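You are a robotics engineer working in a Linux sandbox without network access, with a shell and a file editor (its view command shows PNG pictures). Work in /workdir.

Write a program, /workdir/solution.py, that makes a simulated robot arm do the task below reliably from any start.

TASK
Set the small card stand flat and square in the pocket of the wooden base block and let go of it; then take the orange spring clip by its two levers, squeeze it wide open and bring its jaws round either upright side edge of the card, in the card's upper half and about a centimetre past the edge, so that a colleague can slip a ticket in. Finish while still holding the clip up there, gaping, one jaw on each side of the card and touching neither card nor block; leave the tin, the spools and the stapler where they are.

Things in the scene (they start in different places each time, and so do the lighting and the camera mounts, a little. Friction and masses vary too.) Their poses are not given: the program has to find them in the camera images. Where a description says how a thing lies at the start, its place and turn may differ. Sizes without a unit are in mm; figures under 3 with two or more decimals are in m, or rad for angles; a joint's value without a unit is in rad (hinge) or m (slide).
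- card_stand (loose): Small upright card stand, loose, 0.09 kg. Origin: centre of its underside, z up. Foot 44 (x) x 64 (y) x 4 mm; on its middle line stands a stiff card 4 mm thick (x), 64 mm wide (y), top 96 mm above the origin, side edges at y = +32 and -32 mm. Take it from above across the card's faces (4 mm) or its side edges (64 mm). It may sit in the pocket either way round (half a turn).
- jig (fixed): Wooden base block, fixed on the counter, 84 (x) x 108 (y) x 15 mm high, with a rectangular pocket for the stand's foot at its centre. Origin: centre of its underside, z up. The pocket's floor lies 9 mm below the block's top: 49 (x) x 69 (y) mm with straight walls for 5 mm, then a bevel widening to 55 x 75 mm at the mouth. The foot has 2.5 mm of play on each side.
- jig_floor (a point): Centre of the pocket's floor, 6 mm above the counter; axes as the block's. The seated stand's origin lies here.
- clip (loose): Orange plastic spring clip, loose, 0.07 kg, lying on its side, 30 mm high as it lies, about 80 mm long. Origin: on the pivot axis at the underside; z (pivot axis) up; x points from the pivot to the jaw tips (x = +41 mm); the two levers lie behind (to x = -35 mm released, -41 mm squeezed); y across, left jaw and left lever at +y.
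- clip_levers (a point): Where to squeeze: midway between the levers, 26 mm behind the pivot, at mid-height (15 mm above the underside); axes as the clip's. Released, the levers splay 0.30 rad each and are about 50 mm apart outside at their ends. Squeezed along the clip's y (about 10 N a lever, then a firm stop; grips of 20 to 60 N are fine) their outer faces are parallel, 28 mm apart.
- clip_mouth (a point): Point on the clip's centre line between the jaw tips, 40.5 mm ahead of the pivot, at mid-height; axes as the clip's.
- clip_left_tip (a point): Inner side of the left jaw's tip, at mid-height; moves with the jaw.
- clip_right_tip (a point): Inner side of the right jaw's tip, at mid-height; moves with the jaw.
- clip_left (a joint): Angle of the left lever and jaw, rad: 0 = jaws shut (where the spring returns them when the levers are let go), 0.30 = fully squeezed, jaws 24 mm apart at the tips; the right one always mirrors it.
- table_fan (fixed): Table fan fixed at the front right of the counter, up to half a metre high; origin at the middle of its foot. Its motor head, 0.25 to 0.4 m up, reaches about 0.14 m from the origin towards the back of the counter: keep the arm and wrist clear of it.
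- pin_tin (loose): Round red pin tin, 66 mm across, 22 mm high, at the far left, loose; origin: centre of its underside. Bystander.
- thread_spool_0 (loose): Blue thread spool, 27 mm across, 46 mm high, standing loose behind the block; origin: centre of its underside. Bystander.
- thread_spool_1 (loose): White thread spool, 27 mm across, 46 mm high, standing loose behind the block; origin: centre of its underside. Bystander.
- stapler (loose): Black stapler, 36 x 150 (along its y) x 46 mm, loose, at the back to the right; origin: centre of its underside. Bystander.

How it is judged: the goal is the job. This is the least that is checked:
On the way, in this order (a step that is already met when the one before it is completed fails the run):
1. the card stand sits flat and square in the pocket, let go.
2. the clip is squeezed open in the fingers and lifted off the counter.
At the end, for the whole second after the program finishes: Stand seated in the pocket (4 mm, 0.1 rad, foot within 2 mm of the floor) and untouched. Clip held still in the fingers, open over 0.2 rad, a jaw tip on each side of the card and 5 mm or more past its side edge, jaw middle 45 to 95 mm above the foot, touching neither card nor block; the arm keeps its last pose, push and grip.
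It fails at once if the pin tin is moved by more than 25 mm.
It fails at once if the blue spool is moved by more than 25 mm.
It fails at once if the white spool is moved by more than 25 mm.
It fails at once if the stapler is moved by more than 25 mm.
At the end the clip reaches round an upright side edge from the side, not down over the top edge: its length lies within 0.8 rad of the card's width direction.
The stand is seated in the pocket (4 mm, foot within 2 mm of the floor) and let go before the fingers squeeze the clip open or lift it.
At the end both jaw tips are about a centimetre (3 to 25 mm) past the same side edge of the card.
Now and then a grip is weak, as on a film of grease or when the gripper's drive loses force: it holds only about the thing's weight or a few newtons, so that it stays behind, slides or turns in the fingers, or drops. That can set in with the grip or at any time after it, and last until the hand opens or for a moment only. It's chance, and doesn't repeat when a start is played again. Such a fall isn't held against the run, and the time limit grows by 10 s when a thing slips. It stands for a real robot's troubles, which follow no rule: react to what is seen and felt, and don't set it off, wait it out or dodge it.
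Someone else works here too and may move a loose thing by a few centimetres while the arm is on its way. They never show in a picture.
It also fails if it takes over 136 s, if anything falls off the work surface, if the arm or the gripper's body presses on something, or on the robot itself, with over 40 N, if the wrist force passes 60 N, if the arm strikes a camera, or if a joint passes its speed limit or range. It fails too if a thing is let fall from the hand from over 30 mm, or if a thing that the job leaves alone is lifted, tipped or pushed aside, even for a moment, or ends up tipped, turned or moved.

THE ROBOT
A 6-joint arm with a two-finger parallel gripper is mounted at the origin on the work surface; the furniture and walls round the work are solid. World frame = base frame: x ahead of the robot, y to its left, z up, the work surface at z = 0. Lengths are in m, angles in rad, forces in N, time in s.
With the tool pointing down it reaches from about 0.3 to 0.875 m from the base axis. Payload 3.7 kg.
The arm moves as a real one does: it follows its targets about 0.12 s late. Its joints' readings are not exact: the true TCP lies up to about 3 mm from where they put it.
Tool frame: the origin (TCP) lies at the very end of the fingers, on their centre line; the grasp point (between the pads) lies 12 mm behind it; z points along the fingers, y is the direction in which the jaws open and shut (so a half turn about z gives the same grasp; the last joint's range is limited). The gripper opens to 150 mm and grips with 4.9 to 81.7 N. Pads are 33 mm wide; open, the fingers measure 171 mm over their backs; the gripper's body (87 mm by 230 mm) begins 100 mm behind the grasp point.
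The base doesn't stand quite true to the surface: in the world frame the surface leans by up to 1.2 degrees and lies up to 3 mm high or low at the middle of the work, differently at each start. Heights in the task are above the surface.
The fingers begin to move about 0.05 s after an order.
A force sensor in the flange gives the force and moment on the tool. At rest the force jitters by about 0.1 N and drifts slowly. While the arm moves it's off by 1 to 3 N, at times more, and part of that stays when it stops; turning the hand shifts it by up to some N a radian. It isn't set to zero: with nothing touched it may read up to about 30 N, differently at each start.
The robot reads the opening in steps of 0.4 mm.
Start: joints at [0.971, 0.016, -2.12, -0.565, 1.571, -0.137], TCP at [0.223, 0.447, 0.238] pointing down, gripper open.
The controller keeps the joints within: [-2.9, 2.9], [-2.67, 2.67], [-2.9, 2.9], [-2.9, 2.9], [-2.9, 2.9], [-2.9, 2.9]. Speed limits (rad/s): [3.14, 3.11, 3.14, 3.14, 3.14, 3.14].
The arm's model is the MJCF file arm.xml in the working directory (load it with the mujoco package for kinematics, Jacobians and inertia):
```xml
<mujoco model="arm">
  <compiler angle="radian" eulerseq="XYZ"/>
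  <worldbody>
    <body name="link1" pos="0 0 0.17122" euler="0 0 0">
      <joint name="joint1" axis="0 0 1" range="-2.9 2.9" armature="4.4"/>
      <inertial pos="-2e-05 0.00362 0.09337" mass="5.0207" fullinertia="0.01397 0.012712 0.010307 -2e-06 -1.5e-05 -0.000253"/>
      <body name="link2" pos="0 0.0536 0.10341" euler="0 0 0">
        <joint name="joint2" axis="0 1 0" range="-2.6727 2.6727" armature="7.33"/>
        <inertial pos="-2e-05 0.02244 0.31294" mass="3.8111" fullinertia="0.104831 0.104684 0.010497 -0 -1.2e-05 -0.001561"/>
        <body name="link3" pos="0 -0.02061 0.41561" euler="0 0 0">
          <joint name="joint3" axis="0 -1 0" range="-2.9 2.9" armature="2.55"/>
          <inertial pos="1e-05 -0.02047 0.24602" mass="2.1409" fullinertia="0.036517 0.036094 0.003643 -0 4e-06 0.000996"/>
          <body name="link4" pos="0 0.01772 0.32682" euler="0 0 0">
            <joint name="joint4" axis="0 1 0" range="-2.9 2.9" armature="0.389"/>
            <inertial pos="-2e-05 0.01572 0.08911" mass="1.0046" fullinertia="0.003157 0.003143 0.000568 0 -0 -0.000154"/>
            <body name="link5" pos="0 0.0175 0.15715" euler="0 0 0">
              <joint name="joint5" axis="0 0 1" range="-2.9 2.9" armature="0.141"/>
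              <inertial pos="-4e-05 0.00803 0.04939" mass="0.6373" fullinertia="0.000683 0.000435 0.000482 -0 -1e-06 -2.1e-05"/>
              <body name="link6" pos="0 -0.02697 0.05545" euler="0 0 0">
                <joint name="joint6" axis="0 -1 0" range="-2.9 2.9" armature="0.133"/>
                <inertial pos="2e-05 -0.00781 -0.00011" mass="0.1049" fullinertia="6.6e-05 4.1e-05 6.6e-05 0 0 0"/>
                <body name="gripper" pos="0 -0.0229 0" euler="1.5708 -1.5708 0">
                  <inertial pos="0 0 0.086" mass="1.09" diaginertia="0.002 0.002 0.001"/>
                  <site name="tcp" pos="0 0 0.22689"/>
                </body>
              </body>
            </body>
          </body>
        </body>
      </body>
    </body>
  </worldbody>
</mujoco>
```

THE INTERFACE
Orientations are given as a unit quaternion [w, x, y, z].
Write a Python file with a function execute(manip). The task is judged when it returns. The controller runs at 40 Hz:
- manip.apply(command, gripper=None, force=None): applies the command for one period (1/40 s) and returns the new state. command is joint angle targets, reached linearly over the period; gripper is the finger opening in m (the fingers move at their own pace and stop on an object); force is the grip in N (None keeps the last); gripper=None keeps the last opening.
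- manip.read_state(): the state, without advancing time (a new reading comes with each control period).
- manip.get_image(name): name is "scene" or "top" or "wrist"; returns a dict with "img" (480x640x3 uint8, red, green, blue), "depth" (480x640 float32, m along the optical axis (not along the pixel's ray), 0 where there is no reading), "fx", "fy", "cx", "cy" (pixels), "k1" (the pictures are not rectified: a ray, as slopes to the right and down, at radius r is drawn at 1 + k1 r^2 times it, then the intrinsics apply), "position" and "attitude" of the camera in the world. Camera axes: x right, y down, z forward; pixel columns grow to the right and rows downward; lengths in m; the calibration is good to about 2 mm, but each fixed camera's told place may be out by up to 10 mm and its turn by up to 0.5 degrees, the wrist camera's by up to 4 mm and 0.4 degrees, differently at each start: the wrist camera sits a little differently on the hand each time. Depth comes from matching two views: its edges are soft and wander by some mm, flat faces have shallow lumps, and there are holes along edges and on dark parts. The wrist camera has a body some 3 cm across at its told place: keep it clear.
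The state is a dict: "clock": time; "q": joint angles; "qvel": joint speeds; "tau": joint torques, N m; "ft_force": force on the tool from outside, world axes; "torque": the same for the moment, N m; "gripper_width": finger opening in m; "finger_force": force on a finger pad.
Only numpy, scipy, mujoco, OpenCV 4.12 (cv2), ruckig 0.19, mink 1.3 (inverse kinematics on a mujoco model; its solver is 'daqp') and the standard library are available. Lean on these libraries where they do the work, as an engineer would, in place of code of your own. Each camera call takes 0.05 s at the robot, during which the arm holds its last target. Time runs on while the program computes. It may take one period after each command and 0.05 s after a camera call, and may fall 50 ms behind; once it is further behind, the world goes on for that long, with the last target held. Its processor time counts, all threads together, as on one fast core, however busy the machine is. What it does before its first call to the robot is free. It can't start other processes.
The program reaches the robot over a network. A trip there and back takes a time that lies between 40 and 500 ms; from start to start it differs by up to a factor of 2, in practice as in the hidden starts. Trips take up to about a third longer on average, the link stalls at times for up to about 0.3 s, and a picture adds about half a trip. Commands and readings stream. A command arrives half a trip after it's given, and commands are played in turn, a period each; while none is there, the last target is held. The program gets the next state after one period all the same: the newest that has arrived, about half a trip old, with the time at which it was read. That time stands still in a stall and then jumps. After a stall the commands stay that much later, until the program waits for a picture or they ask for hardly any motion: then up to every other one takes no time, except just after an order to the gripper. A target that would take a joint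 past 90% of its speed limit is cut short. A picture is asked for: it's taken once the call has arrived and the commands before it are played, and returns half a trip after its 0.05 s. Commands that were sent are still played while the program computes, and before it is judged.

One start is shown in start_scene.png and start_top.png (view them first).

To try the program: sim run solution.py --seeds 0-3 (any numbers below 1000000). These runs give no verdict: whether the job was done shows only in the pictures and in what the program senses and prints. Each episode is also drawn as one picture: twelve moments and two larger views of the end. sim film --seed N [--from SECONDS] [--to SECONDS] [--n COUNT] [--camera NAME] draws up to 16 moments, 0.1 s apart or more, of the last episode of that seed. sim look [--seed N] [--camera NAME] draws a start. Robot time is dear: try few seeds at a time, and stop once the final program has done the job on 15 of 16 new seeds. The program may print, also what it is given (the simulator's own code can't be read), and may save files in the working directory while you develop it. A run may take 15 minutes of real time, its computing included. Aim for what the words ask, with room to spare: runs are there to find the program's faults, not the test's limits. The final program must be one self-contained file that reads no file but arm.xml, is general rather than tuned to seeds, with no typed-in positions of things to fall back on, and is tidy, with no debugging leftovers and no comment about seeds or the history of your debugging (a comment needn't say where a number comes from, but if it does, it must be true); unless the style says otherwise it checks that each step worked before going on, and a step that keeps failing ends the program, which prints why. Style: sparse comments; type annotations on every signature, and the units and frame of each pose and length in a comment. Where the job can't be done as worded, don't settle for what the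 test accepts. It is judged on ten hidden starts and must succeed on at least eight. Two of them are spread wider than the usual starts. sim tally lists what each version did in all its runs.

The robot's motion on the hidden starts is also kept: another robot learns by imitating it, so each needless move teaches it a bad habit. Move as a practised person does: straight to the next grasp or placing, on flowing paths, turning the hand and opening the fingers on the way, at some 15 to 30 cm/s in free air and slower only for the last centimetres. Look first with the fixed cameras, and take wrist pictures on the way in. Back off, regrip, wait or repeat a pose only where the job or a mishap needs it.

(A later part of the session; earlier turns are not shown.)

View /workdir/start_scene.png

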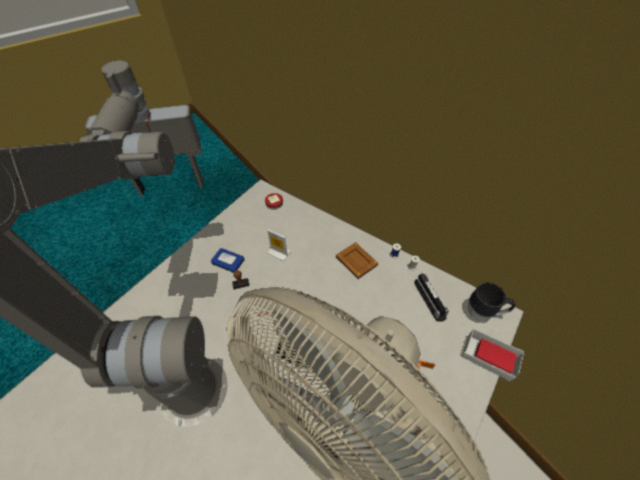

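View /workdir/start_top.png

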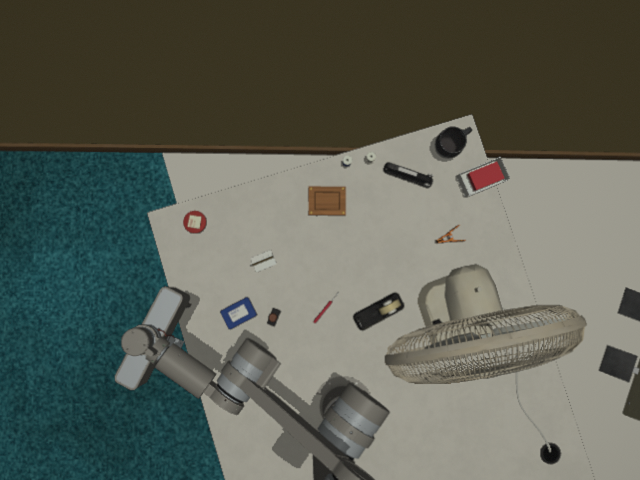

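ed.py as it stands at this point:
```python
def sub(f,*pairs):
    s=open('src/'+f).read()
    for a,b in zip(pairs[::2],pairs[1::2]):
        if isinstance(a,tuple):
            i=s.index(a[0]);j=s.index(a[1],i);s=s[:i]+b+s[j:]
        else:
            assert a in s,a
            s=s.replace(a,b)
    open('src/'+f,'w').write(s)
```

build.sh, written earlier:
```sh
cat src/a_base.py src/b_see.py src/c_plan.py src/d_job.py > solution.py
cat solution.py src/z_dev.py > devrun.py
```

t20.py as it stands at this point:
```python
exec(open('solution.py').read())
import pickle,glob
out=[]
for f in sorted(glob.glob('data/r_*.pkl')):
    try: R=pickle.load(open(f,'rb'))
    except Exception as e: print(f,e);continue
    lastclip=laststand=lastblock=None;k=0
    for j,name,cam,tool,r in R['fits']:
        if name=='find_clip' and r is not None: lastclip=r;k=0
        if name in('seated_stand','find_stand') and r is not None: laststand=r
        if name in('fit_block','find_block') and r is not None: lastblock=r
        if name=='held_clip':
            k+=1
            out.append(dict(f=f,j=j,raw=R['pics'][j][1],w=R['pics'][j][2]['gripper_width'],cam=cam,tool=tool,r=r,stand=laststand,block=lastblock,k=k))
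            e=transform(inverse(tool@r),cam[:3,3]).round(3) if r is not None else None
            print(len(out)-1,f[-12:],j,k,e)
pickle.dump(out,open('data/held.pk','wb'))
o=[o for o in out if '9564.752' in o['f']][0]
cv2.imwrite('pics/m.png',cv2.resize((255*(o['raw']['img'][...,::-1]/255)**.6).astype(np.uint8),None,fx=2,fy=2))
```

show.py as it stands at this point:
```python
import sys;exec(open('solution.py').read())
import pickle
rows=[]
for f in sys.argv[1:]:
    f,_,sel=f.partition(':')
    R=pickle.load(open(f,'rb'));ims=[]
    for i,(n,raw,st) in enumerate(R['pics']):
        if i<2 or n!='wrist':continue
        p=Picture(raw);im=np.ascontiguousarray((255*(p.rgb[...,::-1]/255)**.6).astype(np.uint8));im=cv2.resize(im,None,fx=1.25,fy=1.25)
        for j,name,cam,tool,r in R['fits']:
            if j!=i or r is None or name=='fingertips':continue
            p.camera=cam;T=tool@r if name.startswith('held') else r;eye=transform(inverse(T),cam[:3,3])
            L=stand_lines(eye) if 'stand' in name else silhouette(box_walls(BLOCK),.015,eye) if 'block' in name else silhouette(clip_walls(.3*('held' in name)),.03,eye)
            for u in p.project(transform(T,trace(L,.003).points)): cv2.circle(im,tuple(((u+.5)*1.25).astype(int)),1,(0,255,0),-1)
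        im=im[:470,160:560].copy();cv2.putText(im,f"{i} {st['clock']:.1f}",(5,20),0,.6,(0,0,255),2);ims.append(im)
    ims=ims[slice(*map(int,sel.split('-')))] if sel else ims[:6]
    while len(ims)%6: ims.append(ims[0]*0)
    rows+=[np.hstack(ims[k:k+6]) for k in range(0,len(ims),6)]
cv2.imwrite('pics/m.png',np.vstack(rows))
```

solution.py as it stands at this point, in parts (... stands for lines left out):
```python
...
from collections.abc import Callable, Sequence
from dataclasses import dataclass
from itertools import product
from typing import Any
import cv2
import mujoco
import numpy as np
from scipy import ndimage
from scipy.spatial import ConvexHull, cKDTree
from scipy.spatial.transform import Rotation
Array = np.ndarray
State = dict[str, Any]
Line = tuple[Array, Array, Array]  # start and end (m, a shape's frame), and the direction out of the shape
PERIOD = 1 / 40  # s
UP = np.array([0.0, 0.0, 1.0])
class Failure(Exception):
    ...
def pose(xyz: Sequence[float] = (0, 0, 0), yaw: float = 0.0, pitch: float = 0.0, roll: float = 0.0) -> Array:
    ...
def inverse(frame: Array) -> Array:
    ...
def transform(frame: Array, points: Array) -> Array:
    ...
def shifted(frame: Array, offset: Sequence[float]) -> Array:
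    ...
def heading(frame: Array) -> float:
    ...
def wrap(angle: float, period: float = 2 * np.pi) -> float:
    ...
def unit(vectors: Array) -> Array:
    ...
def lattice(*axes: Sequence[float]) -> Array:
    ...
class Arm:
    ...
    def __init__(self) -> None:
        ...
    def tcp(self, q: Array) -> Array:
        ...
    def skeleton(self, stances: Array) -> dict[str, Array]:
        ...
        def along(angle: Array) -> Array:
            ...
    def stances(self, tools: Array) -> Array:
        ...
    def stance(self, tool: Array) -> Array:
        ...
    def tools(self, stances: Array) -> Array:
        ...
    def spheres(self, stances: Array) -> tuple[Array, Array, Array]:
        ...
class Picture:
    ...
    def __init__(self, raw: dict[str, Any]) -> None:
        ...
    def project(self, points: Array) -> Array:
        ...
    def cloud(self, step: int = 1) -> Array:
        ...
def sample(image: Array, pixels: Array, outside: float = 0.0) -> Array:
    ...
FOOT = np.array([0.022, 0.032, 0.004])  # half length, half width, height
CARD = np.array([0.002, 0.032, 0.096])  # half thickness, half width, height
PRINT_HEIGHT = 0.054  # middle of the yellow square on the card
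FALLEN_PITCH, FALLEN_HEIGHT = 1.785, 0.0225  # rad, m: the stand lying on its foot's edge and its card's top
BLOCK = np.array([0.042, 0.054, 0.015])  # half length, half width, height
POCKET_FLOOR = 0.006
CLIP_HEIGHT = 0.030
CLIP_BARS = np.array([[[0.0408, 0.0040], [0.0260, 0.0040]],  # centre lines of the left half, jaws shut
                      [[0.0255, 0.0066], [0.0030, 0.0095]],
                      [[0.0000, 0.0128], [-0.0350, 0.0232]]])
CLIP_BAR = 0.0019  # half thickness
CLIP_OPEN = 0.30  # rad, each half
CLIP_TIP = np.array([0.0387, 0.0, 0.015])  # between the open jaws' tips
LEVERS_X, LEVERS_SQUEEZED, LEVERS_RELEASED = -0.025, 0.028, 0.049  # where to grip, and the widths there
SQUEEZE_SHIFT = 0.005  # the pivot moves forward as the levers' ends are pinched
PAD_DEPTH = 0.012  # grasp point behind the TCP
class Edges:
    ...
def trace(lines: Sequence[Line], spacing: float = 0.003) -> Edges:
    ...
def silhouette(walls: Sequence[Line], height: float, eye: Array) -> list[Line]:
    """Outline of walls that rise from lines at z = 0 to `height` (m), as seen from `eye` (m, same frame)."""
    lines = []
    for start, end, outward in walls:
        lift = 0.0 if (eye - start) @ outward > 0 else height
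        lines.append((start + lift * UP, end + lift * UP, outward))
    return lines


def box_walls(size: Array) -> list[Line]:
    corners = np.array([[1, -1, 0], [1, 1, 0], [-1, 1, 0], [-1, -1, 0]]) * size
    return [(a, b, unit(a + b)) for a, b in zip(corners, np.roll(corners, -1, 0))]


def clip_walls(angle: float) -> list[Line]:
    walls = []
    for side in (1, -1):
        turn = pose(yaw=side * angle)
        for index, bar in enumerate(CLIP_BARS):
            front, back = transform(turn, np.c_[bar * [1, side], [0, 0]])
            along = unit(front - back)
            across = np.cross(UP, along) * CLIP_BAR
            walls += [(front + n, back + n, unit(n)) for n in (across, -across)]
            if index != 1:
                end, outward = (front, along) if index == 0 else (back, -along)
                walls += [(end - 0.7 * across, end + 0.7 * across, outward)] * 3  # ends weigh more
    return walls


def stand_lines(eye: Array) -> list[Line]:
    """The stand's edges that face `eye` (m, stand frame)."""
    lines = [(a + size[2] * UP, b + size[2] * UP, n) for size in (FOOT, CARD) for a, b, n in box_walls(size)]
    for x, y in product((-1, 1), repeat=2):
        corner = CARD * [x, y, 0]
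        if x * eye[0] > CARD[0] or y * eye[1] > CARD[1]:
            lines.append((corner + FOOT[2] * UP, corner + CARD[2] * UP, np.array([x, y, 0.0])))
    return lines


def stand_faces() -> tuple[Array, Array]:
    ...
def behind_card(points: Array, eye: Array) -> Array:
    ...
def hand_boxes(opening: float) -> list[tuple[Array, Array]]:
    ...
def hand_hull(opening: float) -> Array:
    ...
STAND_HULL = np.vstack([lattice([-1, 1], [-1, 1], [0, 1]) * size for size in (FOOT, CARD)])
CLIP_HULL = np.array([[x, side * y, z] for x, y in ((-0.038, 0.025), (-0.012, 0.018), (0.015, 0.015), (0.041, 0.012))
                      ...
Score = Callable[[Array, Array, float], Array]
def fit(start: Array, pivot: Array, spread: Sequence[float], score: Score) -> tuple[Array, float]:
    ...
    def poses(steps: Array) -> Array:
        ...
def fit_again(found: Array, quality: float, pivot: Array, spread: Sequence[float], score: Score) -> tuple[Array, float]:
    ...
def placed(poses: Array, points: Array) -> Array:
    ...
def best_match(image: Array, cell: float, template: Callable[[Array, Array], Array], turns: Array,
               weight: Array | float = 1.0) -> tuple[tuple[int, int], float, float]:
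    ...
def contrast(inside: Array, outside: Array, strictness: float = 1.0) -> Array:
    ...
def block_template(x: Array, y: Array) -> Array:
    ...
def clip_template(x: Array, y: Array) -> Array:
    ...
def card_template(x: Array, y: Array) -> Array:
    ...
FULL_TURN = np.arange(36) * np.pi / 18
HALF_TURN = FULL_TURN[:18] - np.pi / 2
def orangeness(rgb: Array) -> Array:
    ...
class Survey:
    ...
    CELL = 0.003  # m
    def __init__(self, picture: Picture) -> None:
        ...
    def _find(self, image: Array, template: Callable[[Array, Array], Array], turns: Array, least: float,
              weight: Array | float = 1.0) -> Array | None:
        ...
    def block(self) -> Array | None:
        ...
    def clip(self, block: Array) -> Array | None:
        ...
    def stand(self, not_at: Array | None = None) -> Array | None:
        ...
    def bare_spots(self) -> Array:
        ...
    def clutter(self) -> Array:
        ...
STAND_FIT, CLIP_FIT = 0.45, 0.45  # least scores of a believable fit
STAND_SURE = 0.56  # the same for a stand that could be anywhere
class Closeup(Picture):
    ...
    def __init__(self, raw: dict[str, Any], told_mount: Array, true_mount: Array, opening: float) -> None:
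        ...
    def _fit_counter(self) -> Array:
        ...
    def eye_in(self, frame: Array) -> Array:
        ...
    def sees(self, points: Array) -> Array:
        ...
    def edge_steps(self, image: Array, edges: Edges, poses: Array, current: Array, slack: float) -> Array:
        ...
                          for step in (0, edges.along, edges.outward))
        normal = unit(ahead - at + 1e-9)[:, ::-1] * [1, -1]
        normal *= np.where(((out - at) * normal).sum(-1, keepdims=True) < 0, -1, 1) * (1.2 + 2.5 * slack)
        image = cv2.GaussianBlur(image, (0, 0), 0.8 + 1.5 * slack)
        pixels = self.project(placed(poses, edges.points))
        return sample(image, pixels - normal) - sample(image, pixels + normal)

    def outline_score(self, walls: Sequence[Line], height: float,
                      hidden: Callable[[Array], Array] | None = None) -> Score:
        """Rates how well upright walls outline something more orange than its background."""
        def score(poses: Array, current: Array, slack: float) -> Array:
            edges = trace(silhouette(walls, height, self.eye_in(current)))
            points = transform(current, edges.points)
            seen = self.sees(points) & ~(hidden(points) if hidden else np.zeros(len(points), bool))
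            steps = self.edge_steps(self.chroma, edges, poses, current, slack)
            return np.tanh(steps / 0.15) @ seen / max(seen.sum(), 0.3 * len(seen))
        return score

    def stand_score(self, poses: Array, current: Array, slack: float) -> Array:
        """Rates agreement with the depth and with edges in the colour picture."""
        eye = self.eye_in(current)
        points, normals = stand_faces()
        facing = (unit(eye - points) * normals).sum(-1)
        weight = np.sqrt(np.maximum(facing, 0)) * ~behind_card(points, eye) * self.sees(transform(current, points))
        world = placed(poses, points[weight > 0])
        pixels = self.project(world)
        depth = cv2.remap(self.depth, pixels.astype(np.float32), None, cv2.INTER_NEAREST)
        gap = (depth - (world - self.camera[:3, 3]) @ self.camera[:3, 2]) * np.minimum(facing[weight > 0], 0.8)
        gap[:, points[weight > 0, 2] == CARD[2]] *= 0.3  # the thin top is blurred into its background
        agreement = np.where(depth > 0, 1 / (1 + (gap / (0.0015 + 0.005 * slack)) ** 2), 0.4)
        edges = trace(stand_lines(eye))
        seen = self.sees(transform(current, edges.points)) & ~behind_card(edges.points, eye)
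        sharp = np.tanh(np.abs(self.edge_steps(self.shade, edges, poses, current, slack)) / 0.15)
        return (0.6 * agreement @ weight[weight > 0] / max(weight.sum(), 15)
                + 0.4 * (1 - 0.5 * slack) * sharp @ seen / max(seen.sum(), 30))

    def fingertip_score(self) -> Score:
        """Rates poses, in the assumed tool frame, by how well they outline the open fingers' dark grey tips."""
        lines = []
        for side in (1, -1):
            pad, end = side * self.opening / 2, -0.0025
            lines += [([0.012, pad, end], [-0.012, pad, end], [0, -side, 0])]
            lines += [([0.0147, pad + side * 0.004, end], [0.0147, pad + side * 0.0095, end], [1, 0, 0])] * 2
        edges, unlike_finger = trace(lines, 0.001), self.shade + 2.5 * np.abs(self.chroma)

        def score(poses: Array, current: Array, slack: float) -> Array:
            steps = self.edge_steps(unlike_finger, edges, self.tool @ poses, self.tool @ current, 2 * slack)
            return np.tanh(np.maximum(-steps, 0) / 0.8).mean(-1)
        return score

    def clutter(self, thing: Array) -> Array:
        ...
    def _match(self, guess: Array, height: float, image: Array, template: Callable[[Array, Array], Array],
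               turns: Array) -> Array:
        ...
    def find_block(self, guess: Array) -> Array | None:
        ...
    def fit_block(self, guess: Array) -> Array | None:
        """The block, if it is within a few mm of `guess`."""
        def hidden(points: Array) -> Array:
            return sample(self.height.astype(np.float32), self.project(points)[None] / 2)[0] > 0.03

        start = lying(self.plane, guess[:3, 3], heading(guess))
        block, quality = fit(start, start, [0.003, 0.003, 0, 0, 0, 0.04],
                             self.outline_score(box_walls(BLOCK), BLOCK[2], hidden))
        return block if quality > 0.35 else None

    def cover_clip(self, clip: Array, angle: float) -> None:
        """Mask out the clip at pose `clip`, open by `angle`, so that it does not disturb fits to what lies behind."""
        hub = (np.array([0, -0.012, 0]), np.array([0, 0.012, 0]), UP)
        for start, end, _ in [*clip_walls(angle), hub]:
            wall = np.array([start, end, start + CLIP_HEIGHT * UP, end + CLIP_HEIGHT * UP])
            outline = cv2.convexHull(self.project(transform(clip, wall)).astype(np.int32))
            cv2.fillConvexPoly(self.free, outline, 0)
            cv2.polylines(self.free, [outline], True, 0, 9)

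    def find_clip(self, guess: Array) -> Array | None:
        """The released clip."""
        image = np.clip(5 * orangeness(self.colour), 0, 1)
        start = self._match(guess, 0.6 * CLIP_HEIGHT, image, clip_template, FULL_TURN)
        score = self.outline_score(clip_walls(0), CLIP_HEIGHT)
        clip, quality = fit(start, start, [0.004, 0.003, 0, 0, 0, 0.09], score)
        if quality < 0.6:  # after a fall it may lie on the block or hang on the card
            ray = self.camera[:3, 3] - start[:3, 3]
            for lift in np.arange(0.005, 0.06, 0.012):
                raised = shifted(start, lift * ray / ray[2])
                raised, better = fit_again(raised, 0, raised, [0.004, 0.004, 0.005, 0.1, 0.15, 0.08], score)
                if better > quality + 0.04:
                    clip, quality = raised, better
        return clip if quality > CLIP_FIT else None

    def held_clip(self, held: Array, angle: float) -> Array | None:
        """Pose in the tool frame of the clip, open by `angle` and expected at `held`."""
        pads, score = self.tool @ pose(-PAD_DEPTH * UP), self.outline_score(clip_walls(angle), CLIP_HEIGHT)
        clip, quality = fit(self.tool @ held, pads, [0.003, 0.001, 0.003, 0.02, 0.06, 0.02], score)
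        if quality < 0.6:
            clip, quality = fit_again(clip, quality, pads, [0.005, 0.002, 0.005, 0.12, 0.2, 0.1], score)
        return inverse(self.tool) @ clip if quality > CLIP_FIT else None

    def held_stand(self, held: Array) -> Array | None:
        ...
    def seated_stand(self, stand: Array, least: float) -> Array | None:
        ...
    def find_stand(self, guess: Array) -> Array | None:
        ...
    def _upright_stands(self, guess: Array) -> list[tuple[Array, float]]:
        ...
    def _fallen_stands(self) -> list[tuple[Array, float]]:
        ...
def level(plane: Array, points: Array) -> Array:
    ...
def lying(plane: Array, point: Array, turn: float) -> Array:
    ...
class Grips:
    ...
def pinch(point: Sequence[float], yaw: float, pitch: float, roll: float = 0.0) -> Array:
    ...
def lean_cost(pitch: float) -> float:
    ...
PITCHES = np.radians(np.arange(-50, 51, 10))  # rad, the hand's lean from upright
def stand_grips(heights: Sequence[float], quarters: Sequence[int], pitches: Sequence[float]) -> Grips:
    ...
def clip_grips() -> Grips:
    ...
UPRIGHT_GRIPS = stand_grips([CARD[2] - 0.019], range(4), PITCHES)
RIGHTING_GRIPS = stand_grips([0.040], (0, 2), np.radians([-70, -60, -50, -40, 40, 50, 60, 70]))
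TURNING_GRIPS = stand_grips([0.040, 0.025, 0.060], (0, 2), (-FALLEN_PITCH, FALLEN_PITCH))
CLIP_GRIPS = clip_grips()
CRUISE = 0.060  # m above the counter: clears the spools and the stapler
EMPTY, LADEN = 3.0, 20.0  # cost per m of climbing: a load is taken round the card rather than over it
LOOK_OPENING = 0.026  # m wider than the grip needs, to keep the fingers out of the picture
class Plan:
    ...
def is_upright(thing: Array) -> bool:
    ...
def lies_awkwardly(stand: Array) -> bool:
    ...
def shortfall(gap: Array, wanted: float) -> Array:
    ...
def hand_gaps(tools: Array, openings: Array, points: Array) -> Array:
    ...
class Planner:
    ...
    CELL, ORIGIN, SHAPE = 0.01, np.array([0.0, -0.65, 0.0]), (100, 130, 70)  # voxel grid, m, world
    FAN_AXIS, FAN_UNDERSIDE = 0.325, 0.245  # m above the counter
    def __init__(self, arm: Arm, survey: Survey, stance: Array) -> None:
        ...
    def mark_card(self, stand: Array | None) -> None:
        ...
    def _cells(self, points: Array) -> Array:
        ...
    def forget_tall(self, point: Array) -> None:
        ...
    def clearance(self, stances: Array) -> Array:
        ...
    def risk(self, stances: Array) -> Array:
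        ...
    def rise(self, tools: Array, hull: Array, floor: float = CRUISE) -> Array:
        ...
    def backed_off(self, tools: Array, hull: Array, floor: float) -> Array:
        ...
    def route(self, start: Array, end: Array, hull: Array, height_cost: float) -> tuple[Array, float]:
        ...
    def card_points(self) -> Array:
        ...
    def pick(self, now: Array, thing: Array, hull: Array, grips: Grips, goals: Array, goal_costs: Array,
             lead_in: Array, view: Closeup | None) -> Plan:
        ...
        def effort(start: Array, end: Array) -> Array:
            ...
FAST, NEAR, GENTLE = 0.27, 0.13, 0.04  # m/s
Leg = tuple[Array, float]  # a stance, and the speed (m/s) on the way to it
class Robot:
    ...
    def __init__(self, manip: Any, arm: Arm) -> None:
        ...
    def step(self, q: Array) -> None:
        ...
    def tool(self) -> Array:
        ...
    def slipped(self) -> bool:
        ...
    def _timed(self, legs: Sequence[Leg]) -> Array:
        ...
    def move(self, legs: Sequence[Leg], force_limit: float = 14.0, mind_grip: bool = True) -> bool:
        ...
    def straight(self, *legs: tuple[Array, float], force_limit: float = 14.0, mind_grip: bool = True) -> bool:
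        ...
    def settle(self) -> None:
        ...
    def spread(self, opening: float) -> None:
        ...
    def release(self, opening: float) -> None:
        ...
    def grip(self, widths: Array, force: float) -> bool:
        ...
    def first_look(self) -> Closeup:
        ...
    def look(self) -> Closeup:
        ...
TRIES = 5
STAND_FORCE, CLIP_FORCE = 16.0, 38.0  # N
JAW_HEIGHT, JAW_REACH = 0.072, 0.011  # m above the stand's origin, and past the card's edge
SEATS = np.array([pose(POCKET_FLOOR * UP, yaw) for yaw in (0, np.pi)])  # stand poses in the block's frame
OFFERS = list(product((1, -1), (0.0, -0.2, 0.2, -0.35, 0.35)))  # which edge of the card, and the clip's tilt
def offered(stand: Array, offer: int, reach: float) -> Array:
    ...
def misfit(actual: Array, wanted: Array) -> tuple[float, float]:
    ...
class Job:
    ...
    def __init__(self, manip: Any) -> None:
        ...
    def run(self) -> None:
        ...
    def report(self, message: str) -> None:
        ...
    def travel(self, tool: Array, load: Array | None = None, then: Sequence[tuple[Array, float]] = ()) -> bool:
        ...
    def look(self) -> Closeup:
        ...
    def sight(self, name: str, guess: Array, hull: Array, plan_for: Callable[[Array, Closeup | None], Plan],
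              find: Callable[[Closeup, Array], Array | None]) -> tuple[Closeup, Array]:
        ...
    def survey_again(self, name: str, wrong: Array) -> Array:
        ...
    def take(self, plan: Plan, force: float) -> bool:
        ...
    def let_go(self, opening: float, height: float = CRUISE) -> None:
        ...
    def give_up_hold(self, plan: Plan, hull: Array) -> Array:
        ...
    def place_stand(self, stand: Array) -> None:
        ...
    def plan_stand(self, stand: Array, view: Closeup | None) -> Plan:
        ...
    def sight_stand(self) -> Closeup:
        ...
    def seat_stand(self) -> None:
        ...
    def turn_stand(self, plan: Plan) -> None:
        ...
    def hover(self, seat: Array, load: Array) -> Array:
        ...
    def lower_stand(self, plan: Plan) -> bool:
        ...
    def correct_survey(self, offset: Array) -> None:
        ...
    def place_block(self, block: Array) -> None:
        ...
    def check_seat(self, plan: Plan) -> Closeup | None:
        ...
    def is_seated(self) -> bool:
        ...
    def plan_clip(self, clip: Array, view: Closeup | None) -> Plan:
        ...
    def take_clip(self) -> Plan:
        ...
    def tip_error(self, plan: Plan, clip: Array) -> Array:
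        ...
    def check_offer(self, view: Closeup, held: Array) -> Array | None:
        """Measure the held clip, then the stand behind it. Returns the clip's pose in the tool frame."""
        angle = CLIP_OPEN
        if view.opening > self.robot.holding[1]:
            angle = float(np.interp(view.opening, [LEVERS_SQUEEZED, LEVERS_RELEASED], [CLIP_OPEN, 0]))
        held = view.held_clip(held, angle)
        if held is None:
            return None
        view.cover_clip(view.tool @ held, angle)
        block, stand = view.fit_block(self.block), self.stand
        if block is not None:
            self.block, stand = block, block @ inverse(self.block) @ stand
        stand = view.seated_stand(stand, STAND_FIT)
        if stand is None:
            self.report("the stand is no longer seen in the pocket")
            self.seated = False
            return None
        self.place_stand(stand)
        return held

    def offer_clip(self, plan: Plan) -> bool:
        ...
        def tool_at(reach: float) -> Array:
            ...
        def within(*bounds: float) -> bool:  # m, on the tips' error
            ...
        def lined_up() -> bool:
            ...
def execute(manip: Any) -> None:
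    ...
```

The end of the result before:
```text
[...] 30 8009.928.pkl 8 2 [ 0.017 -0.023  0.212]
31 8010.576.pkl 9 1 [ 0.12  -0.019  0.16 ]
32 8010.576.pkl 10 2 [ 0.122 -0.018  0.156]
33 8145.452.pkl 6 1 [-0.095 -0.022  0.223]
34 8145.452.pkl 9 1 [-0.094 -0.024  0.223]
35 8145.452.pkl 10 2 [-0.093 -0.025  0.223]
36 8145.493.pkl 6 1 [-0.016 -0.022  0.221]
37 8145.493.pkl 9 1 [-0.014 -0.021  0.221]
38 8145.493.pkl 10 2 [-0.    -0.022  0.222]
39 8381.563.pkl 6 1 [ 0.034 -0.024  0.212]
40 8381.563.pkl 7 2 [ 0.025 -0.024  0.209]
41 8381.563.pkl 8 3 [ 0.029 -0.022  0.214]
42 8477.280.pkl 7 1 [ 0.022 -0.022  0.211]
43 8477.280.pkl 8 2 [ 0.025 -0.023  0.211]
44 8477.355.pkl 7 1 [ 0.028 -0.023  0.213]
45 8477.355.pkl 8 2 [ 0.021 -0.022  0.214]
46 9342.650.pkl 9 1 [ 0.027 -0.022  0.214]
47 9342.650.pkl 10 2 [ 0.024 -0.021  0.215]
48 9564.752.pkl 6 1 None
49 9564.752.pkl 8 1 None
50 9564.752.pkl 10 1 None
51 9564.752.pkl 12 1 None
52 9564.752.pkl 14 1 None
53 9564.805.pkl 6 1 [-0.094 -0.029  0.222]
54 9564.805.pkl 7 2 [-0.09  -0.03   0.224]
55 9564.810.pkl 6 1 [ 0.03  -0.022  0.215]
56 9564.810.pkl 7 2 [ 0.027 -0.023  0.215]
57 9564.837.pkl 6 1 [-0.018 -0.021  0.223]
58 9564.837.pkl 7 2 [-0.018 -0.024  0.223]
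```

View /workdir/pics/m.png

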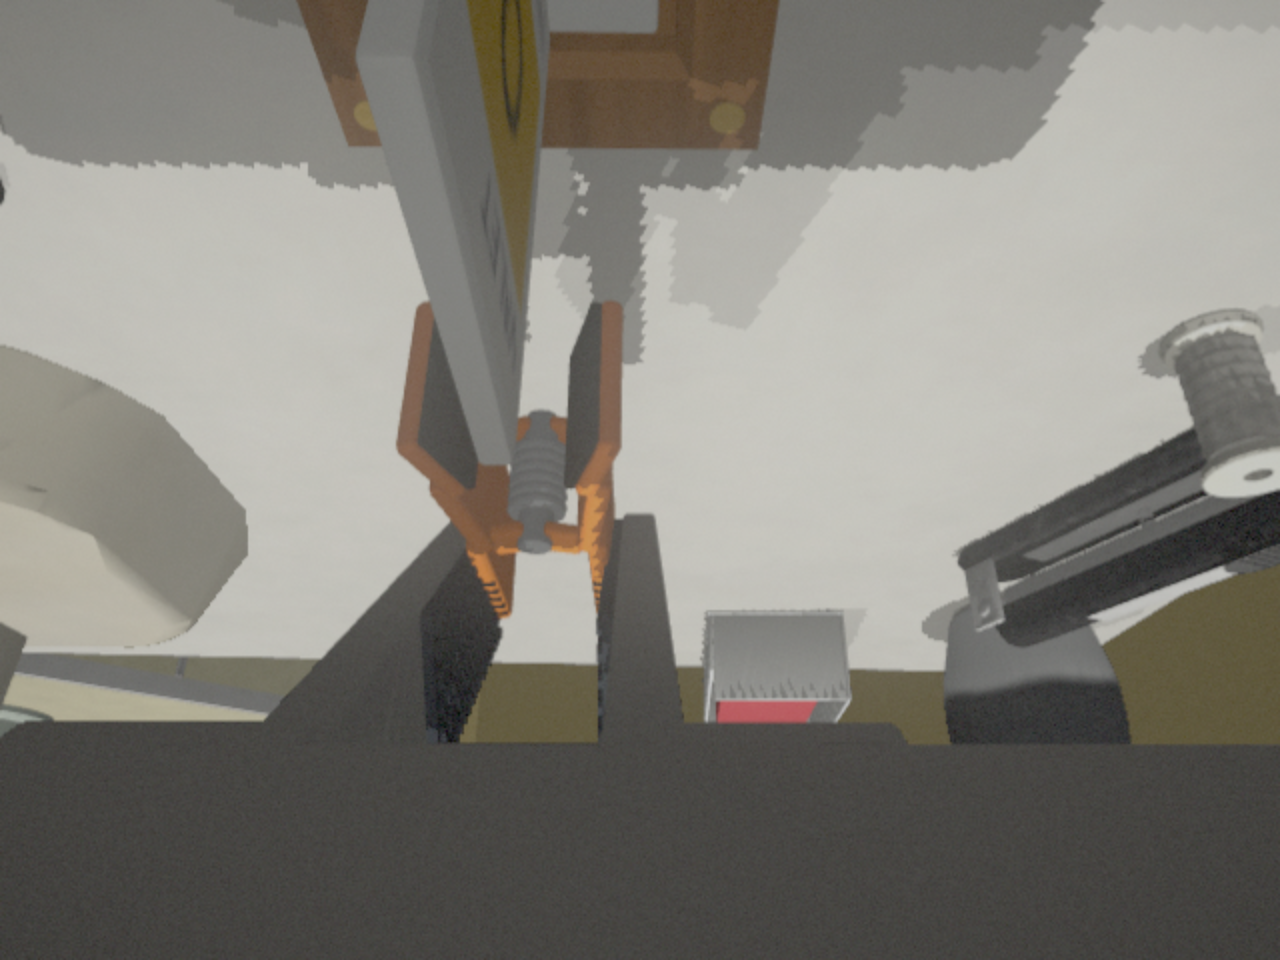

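```bash
cd /workdir && cp solution.py old_sol.py && cat > e32.py <<'EOF'
from ed import sub
sub('b_see.py',
'''def stand_lines(''','''def clip_lines(angle: float, eye: Array) -> list[Line]:
    """The edges between the clip's orange and the rest, as seen from `eye` (m, clip frame)."""
    lines, top = [], CLIP_HEIGHT * UP
    for side in (1, -1):
        for index, bar in enumerate(CLIP_BARS):
            front, back = transform(pose(yaw=side * angle), np.c_[bar * [1, side], [0, 0]])
            along = unit(front - back)
            out = side * np.cross(UP, along) * CLIP_BAR
            walls = [(front + n, back + n, unit(n)) for n in (out, -out)]
            if index == 0:  # the jaw's inner face is padded with dark rubber
                start, end, inward = walls.pop()
                lines.append((start + top, end + top, inward))
                if (eye - front) @ along > 0.04:
                    lines += [(front + n, front + n + top, unit(n)) for n in (out, -out)]
            if index != 1:
                end, outward = (front, along) if index == 0 else (back, -along)
                walls += [(end - 0.7 * out, end + 0.7 * out, outward)] * 3  # ends weigh more
            lines += silhouette(walls, CLIP_HEIGHT, eye)
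    return lines


def behind_clip(points: Array, angle: float, eye: Array) -> Array:
    """Which points the clip's bars hide from `eye` (both m, clip frame)."""
    hidden, rays = np.zeros(len(points), bool), eye - points
    for front, back in clip_bars(angle):
        normal = np.cross(UP, front - back)
        share = (front - points) @ normal / (rays @ normal + 1e-12)
        hit = points + share[:, None] * rays
        hidden |= (share > 0.02) & (hit[:, 2] < CLIP_HEIGHT) & (((hit - front) * (hit - back))[:, :2].sum(-1) < 0)
    return hidden


def stand_lines(''',
("def clip_walls(","def clip_lines("),'''def clip_bars(angle: float) -> list[Array]:
    """Front and back end (m, clip frame) of the jaw, neck and lever of the left half, then of the right half."""
    return [transform(pose(yaw=side * angle), np.c_[bar * [1, side], [0, 0]]) for side in (1, -1) for bar in CLIP_BARS]


''',
('''    for side in (1, -1):
        for index, bar in enumerate(CLIP_BARS):
            front, back = transform(pose(yaw=side * angle)''','''    return lines


def behind_clip'''),'''    for (side, part), (front, back) in zip(product((1, -1), ("jaw", "neck", "lever")), clip_bars(angle)):
        along = unit(front - back)
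        out = side * np.cross(UP, along) * CLIP_BAR
        walls = [(front + n, back + n, unit(n)) for n in (out, -out)]
        if part == "jaw":  # its inner face is padded with dark rubber
            start, end, inward = walls.pop()
            lines.append((start + top, end + top, inward))
            if (eye - front) @ along > 0.03:
                lines += [(front + n, front + n + top, unit(n)) for n in (out, -out)]
        if part != "neck":
            end, outward = (front, along) if part == "jaw" else (back, -along)
            walls += [(end - 0.7 * out, end + 0.7 * out, outward)] * 3  # ends weigh more
        lines += silhouette(walls, CLIP_HEIGHT, eye)
''',
("    def outline_score(","    def stand_score("),'''    def outline_score(self, lines: Callable[[Array], list[Line]], hidden: Callable[[Array, Array], Array]) -> Score:
        """Rates how well a shape outlines something more orange than its background.

        `lines(eye)` gives its edges and `hidden(pose, points)` the ones out of sight (eye, points: m, its own frame).
        """
        def score(poses: Array, current: Array, slack: float) -> Array:
            edges = trace(lines(self.eye_in(current)))
            seen = self.sees(transform(current, edges.points)) & ~hidden(current, edges.points)
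            steps = self.edge_steps(self.chroma, edges, poses, current, slack)
            return np.tanh(steps / 0.15) @ seen / max(seen.sum(), 0.3 * len(seen))
        return score

    def clip_score(self, angle: float, stand: Array | None = None) -> Score:
        """Rates poses of the clip, open by `angle` and partly hidden by the card of a stand at pose `stand`."""
        def hidden(clip: Array, points: Array) -> Array:
            result = behind_clip(points, angle, self.eye_in(clip))
            if stand is not None:
                result |= behind_card(transform(inverse(stand) @ clip, points), self.eye_in(stand))
            return result
        return self.outline_score(lambda eye: clip_lines(angle, eye), hidden)

''',
'''        def hidden(points: Array) -> Array:
            return sample(self.height.astype(np.float32), self.project(points)[None] / 2)[0] > 0.03
''','''        def hidden(frame: Array, points: Array) -> Array:
            return sample(self.height.astype(np.float32), self.project(transform(frame, points))[None] / 2)[0] > 0.03
''',
"self.outline_score(box_walls(BLOCK), BLOCK[2], hidden))","self.outline_score(lambda eye: silhouette(box_walls(BLOCK), BLOCK[2], eye), hidden))",
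'''        hub = (np.array([0, -0.012, 0]), np.array([0, 0.012, 0]), UP)
        for start, end, _ in [*clip_walls(angle), hub]:
            wall = np.array([start, end, start + CLIP_HEIGHT * UP, end + CLIP_HEIGHT * UP])
            outline = cv2.convexHull(self.project(transform(clip, wall)).astype(np.int32))
''','''        hub, girth = lattice([0], [-0.012, 0.012], [0]), lattice([0], [-CLIP_BAR, CLIP_BAR], [0, CLIP_HEIGHT])
        for bar in [*clip_bars(angle), hub]:
            corners = (bar[:, None] + girth).reshape(-1, 3)
            outline = cv2.convexHull(self.project(transform(clip, corners)).astype(np.int32))
''',
"score = self.outline_score(clip_walls(0), CLIP_HEIGHT)","score = self.clip_score(0)",
"def held_clip(self, held: Array, angle: float)","def held_clip(self, held: Array, angle: float, stand: Array)",
"open by `angle` and expected at `held`.","open by `angle`, expected at `held` and near the pose `stand`.",
"self.outline_score(clip_walls(angle), CLIP_HEIGHT)","self.clip_score(angle, stand)",
)
sub('d_job.py',"view.held_clip(held, angle)","view.held_clip(held, angle, self.stand)")
EOF
python e32.py && sh build.sh && sed -i "s/silhouette(clip_walls(.3\*('held' in name)),.03,eye)/clip_lines(.3*('held' in name),eye)/" show.py && cat > t21.py <<'EOF'
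import pickle,sys,time
N={};exec(open('solution.py').read(),N);O={};exec(open('old_sol.py').read(),O)
globals().update({k:v for k,v in N.items() if not k.startswith('__')})
D=pickle.load(open('data/held.pk','rb'))
Q=[]
for M in(N,O):
    def mk(f):
        def g(*a):
            r=f(*a);Q.append(round(r[1],2));return r
        return g
    M['fit']=mk(M['fit'])
def f3(T): return None if T is None else (np.round(T[:3,3]*1e3,1).tolist(),np.round(Rotation.from_matrix(T[:3,:3]).as_euler('ZYX'),2).tolist())
ims=[]
for i,o in enumerate(D):
    if 6<=i<=10: continue
    told=inverse(o['tool'])@Picture(o['raw']).camera;true=inverse(o['tool'])@o['cam']
    if o['r'] is None: ex=CLIP_GRIPS.held[np.argmin(CLIP_GRIPS.cost+100*np.abs(CLIP_GRIPS.tool[:,0,2]+np.sin(.873)))]
    else: ex=CLIP_GRIPS.held[np.argmin([sum(misfit(h,o['r'])*np.array([50,3])) for h in CLIP_GRIPS.held])]
    v=N['Closeup'](o['raw'],told,true,o['w']);Q.clear();t=time.time();r=v.held_clip(ex,.3,o['stand']);t=time.time()-t;qn=list(Q)
    w=O['Closeup'](o['raw'],told,true,o['w']);Q.clear();ro=w.held_clip(ex,.3);qo=list(Q)
    tip=lambda h: transform(inverse(ex)@h,CLIP_TIP)-CLIP_TIP
    s=''
    if r is not None:
        v.cover_clip(v.tool@r,.3);Q.clear();b=v.fit_block(o['block']);st=v.seated_stand(b@inverse(o['block'])@o['stand'] if b is not None else o['stand'],.45);s=list(Q),None if b is None or st is None else (transform(inverse(b),st[:3,3])-transform(inverse(o['block']),o['stand'][:3,3]))[:2].round(4)*1e3
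    print(i,round(np.arcsin(-inverse(ex)[0,2]),1),qo,qn,None if ro is None else (tip(ro)*1e3).round(1),None if r is None else (tip(r)*1e3).round(1),s,round(t,2))
    if i in(0,11,25,33,48,50) and r is not None:
        im=np.ascontiguousarray((255*(v.rgb[...,::-1]/255)**.6).astype(np.uint8));im=cv2.resize(im,None,fx=2,fy=2)
        T=v.tool@r;P=trace(clip_lines(.3,v.eye_in(T)),.002).points;P=P[~behind_clip(P,.3,v.eye_in(T))]
        P=transform(T,P)
        if st is not None: P=np.vstack([P,transform(st,trace(stand_lines(v.eye_in(st))).points)])
        for u in v.project(P): cv2.circle(im,tuple(((u+.5)*2).astype(int)),1,(0,255,0),-1)
        ims.append(im[:750,330:730])
cv2.imwrite('pics/m.png',np.hstack(ims))
EOF
python t21.py
```

View /workdir/pics/m.png

```text
0 -0.0 [0.81] [0.87] [ 1.3 -1.  -0.9] [ 1.3 -1.2 -1.3] ([0.85, 0.78], array([0.8, 0.4])) 0.26
1 -0.0 [0.8] [0.86] [ 0.9 -0.8 -3.2] [ 1.1 -1.  -2.6] ([0.84, 0.8], array([ 0.3, -3.6])) 0.3
2 -0.0 [0.82] [0.88] [ 1.1 -0.3 -1.8] [ 1.3 -0.5 -1.9] ([0.84, 0.71], array([0.7, 1.7])) 0.29
3 -0.0 [0.8] [0.86] [ 1.4 -0.5 -1.6] [ 1.3 -0.5 -1.9] ([0.84, 0.73], array([-0.3,  0.3])) 0.29
4 0.3 [0.67] [0.86] [2.5 0.1 2.2] [2.  0.5 0.7] ([0.87, 0.86], array([ 2.2, -0.4])) 0.34
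5 0.3 [0.65] [0.81] [3.  0.2 3.1] [2.3 0.4 1. ] ([0.87, 0.76], array([2.6, 0. ])) 0.38
11 0.2 [0.75] [0.75] [ 1.3 -0.7 -1.4] [ 1.1 -0.8 -1.6] ([0.63, 0.94], array([ 1.1, -0.5])) 0.32
12 0.2 [0.69] [0.72] [ 1.3 -0.5 -1.8] [ 1.2 -0.9 -1.3] ([0.66, 0.88], array([ 0.6, -0.3])) 0.32
13 0.2 [0.73] [0.83] [ 2.4  3.6 -1.5] [ 2.5  3.6 -1.5] ([0.82, 0.9], array([-0.1, -1.3])) 0.28
14 0.2 [0.76] [0.85] [ 2.4  3.6 -1.1] [ 2.2  3.6 -1.7] ([0.82, 0.93], array([ 1.3, -2.2])) 0.29
15 -0.0 [0.81] [0.88] [ 0.5 -0.1 -2.3] [ 0.6 -0.2 -2.5] ([0.86, 0.7], array([-0.7,  1.5])) 0.28
16 -0.0 [0.77] [0.84] [ 0.7 -0.2 -2.5] [ 0.6 -0.1 -3.4] ([0.87, 0.73], array([-0.9,  0.4])) 0.28
17 0.3 [0.64] [0.82] [ 2.5 -0.6  0.4] [ 2.  -0.5  0.2] ([0.81, 0.77], array([ 0.3, -0.8])) 0.35
18 0.3 [0.61] [0.75] [ 2.8 -0.6  1.9] [ 2.3 -0.5  1.2] ([0.81, 0.78], array([-0. , -0.7])) 0.35
19 0.3 [0.68] [0.85] [ 1.4 -0.4  0.6] [ 0.9 -0.2 -0.4] ([0.84, 0.81], array([ 0.9, -1.3])) 0.34
20 0.3 [0.62] [0.76] [ 1.7 -0.6  2.2] [ 1.2 -0.3  1.1] ([0.85, 0.79], array([ 0.1, -0.4])) 0.35
21 -0.2 [0.8] [0.85] [ 0.7  0.1 -0.2] [ 1.  -0.8  3.9] ([0.9, 0.79], array([-0.5, -0.8])) 0.28
22 -0.2 [0.75] [0.81] [ 0.9 -0.4  2. ] [ 1.2 -0.7  3.4] ([0.9, 0.77], array([ 0.7, -2.7])) 0.24
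23 -0.2 [0.69] [0.73] [ 1.5  1.7 -2.8] [ 1.5  1.6 -2.6] ([0.71, 0.71], array([-0.2,  1.3])) 0.29
24 -0.2 [0.62] [0.66] [2.1 1.2 0.3] [ 2.1  1.4 -0.3] ([0.73, 0.7], array([-2.5, -0.7])) 0.28
25 0.5 [0.67] [0.83] [ 1.  -0.5 -0.3] [ 0.6 -0.2 -1.3] ([0.86, 0.82], array([-0.3,  0.7])) 0.35
26 0.5 [0.62] [0.79] [ 1.3 -0.5  0.3] [ 0.8 -0.3 -0.9] ([0.86, 0.73], array([0.9, 2.2])) 0.36
27 0.5 [0.67] [0.83] [ 0.7 -0.7 -0.6] [ 1.  -0.4 -1.3] ([0.85, 0.78], array([-0. , -0.1])) 0.38
28 0.5 [0.6, 0.62, 0.61] [0.79] [ 1.2 -0.7  0.6] [ 0.8 -0.4 -1. ] ([0.87, 0.72], array([1. , 1.5])) 0.34
29 -0.0 [0.81] [0.88] [ 0.  -1.2 -1.4] [ 0.1 -1.3 -1.7] ([0.84, 0.71], array([-0.8, -0. ])) 0.29
30 -0.0 [0.78] [0.85] [-0.4 -1.  -3.8] [ 0.1 -1.2 -2. ] ([0.82, 0.74], array([1.9, 2.5])) 0.28
31 0.5 [0.66] [0.84] [ 0.4 -0.8 -0.8] [ 0.2 -0.4 -1.7] ([0.86, 0.86], array([ 0.5, -1.5])) 0.34
32 0.5 [0.6, 0.61, 0.6] [0.8] [ 1.6 -0.9  1.1] [ 0.  -0.4 -1.4] ([0.83, 0.81], array([-0.7, -1.2])) 0.35
33 -0.7 [0.7] [0.7] [ 1.3 -0.3 -1. ] [ 1.3 -0.3 -1. ] ([0.79, 0.78], array([-0.3,  0.1])) 0.29
34 -0.7 [0.77] [0.77] [ 1.6 -0.6 -1. ] [ 1.6 -0.6 -1. ] ([0.79, 0.75], array([0.6, 0.7])) 0.28
35 -0.7 [0.7] [0.7] [ 1.7 -0.4 -1.9] [ 1.7 -0.4 -1.9] ([0.78, 0.67], array([ 1. , -0.1])) 0.28
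36 -0.2 [0.76] [0.8] [ 0.2 -0.1 -2.8] [ 0.6 -0.3 -1.4] ([0.73, 0.79], array([0. , 1.1])) 0.28
37 -0.2 [0.76] [0.81] [ 0.3 -0.1 -2.4] [ 0.7 -0.2 -1.7] ([0.72, 0.8], array([-0.4, -1.6])) 0.27
38 -0.2 [0.7] [0.75] [ 0.9 -0.5  0.3] [ 0.9 -0.3 -0.6] ([0.74, 0.75], array([-0.4, -1.2])) 0.23
39 -0.0 [0.67] [0.72] [ 1.  -0.2 -2.9] [ 0.9 -0.2 -3.4] ([0.8, 0.69], array([-0.2, -1.4])) 0.24
40 -0.0 [0.19, 0.39, 0.39] [0.18, 0.39, 0.39] None None  0.7
41 -0.0 [0.63] [0.68] [ 0.9  0.4 -5.1] [ 1.   0.4 -5.2] ([0.8, 0.73], array([-0.4, -0.3])) 0.28
42 -0.0 [0.83] [0.88] [ 0.1 -0.4 -1. ] [ 0.3 -0.4 -1.2] ([0.85, 0.72], array([-0.3,  0. ])) 0.3
43 -0.0 [0.8] [0.85] [ 0.5 -0.4 -0.9] [ 0.4 -0.4 -1.5] ([0.85, 0.7], array([-0.1,  0.3])) 0.26
44 -0.0 [0.75] [0.81] [-0.1  0.3 -3.7] [-0.1  0.3 -3.6] ([0.81, 0.77], array([-0.3, -2.2])) 0.23
45 -0.0 [0.7] [0.76] [-0.5  0.7 -5.2] [-0.5  0.7 -5. ] ([0.78, 0.78], array([0.7, 0.3])) 0.23
46 -0.0 [0.68] [0.74] [ 0.4 -0.3 -2.2] [ 0.6 -0.3 -2. ] ([0.85, 0.76], array([2. , 0.3])) 0.27
47 -0.0 [0.64] [0.69] [ 0.3 -0.  -3.2] [ 0.3 -0.1 -3.1] ([0.85, 0.78], array([0.4, 0.3])) 0.28
48 0.9 [0.34, 0.14, 0.31] [0.57, 0.57, 0.56] None [ 1.7  0.4 -1.4] ([0.7, 0.89], array([-0.2,  0.7])) 0.99
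49 0.9 [0.33, 0.25, 0.25] [0.56, 0.56, 0.56] None [ 1.7  0.3 -1.7] ([0.68, 0.9], array([-0.2,  0.7])) 0.84
50 0.9 [0.33, 0.19, 0.3] [0.58, 0.56, 0.55] None [ 1.5  0.4 -1.7] ([0.7, 0.89], array([-0.4,  0.9])) 1.02
51 0.9 [0.33, 0.29, 0.3] [0.57, 0.56, 0.55] None [ 1.8  0.3 -1.6] ([0.7, 0.89], array([-0.,  1.])) 0.88
52 0.9 [0.33, 0.26, 0.32] [0.57, 0.56, 0.56] None [ 1.8  0.3 -1.6] ([0.68, 0.89], array([-0.4,  0.3])) 0.88
53 -0.7 [0.81] [0.82] [ 1.6 -1.1  0.1] [ 1.5 -1.1  0.1] ([0.85, 0.79], array([ 0.8, -0.8])) 0.28
54 -0.7 [0.79] [0.78] [ 2.  -1.  -1.3] [ 1.9 -1.  -1.1] ([0.86, 0.78], array([-0.7, -0.2])) 0.28
55 -0.0 [0.68] [0.74] [ 0.3  0.1 -3.1] [ 0.1  0.2 -3.3] ([0.71, 0.74], array([-0.6, -0.1])) 0.28
56 -0.0 [0.66] [0.7] [ 0.8 -0.1 -1.5] [ 0.1  0.2 -3.5] ([0.71, 0.81], array([ 0.2, -1.2])) 0.23
57 -0.2 [0.81] [0.88] [ 0.3 -0.6 -0.8] [ 0.8 -1.5  2.3] ([0.87, 0.81], array([-0.2, -2. ])) 0.28
58 -0.2 [0.79] [0.85] [ 0.7 -0.8 -1.6] [ 0.9 -1.5  2.3] ([0.86, 0.79], array([ 0.8, -0.9])) 0.28
```

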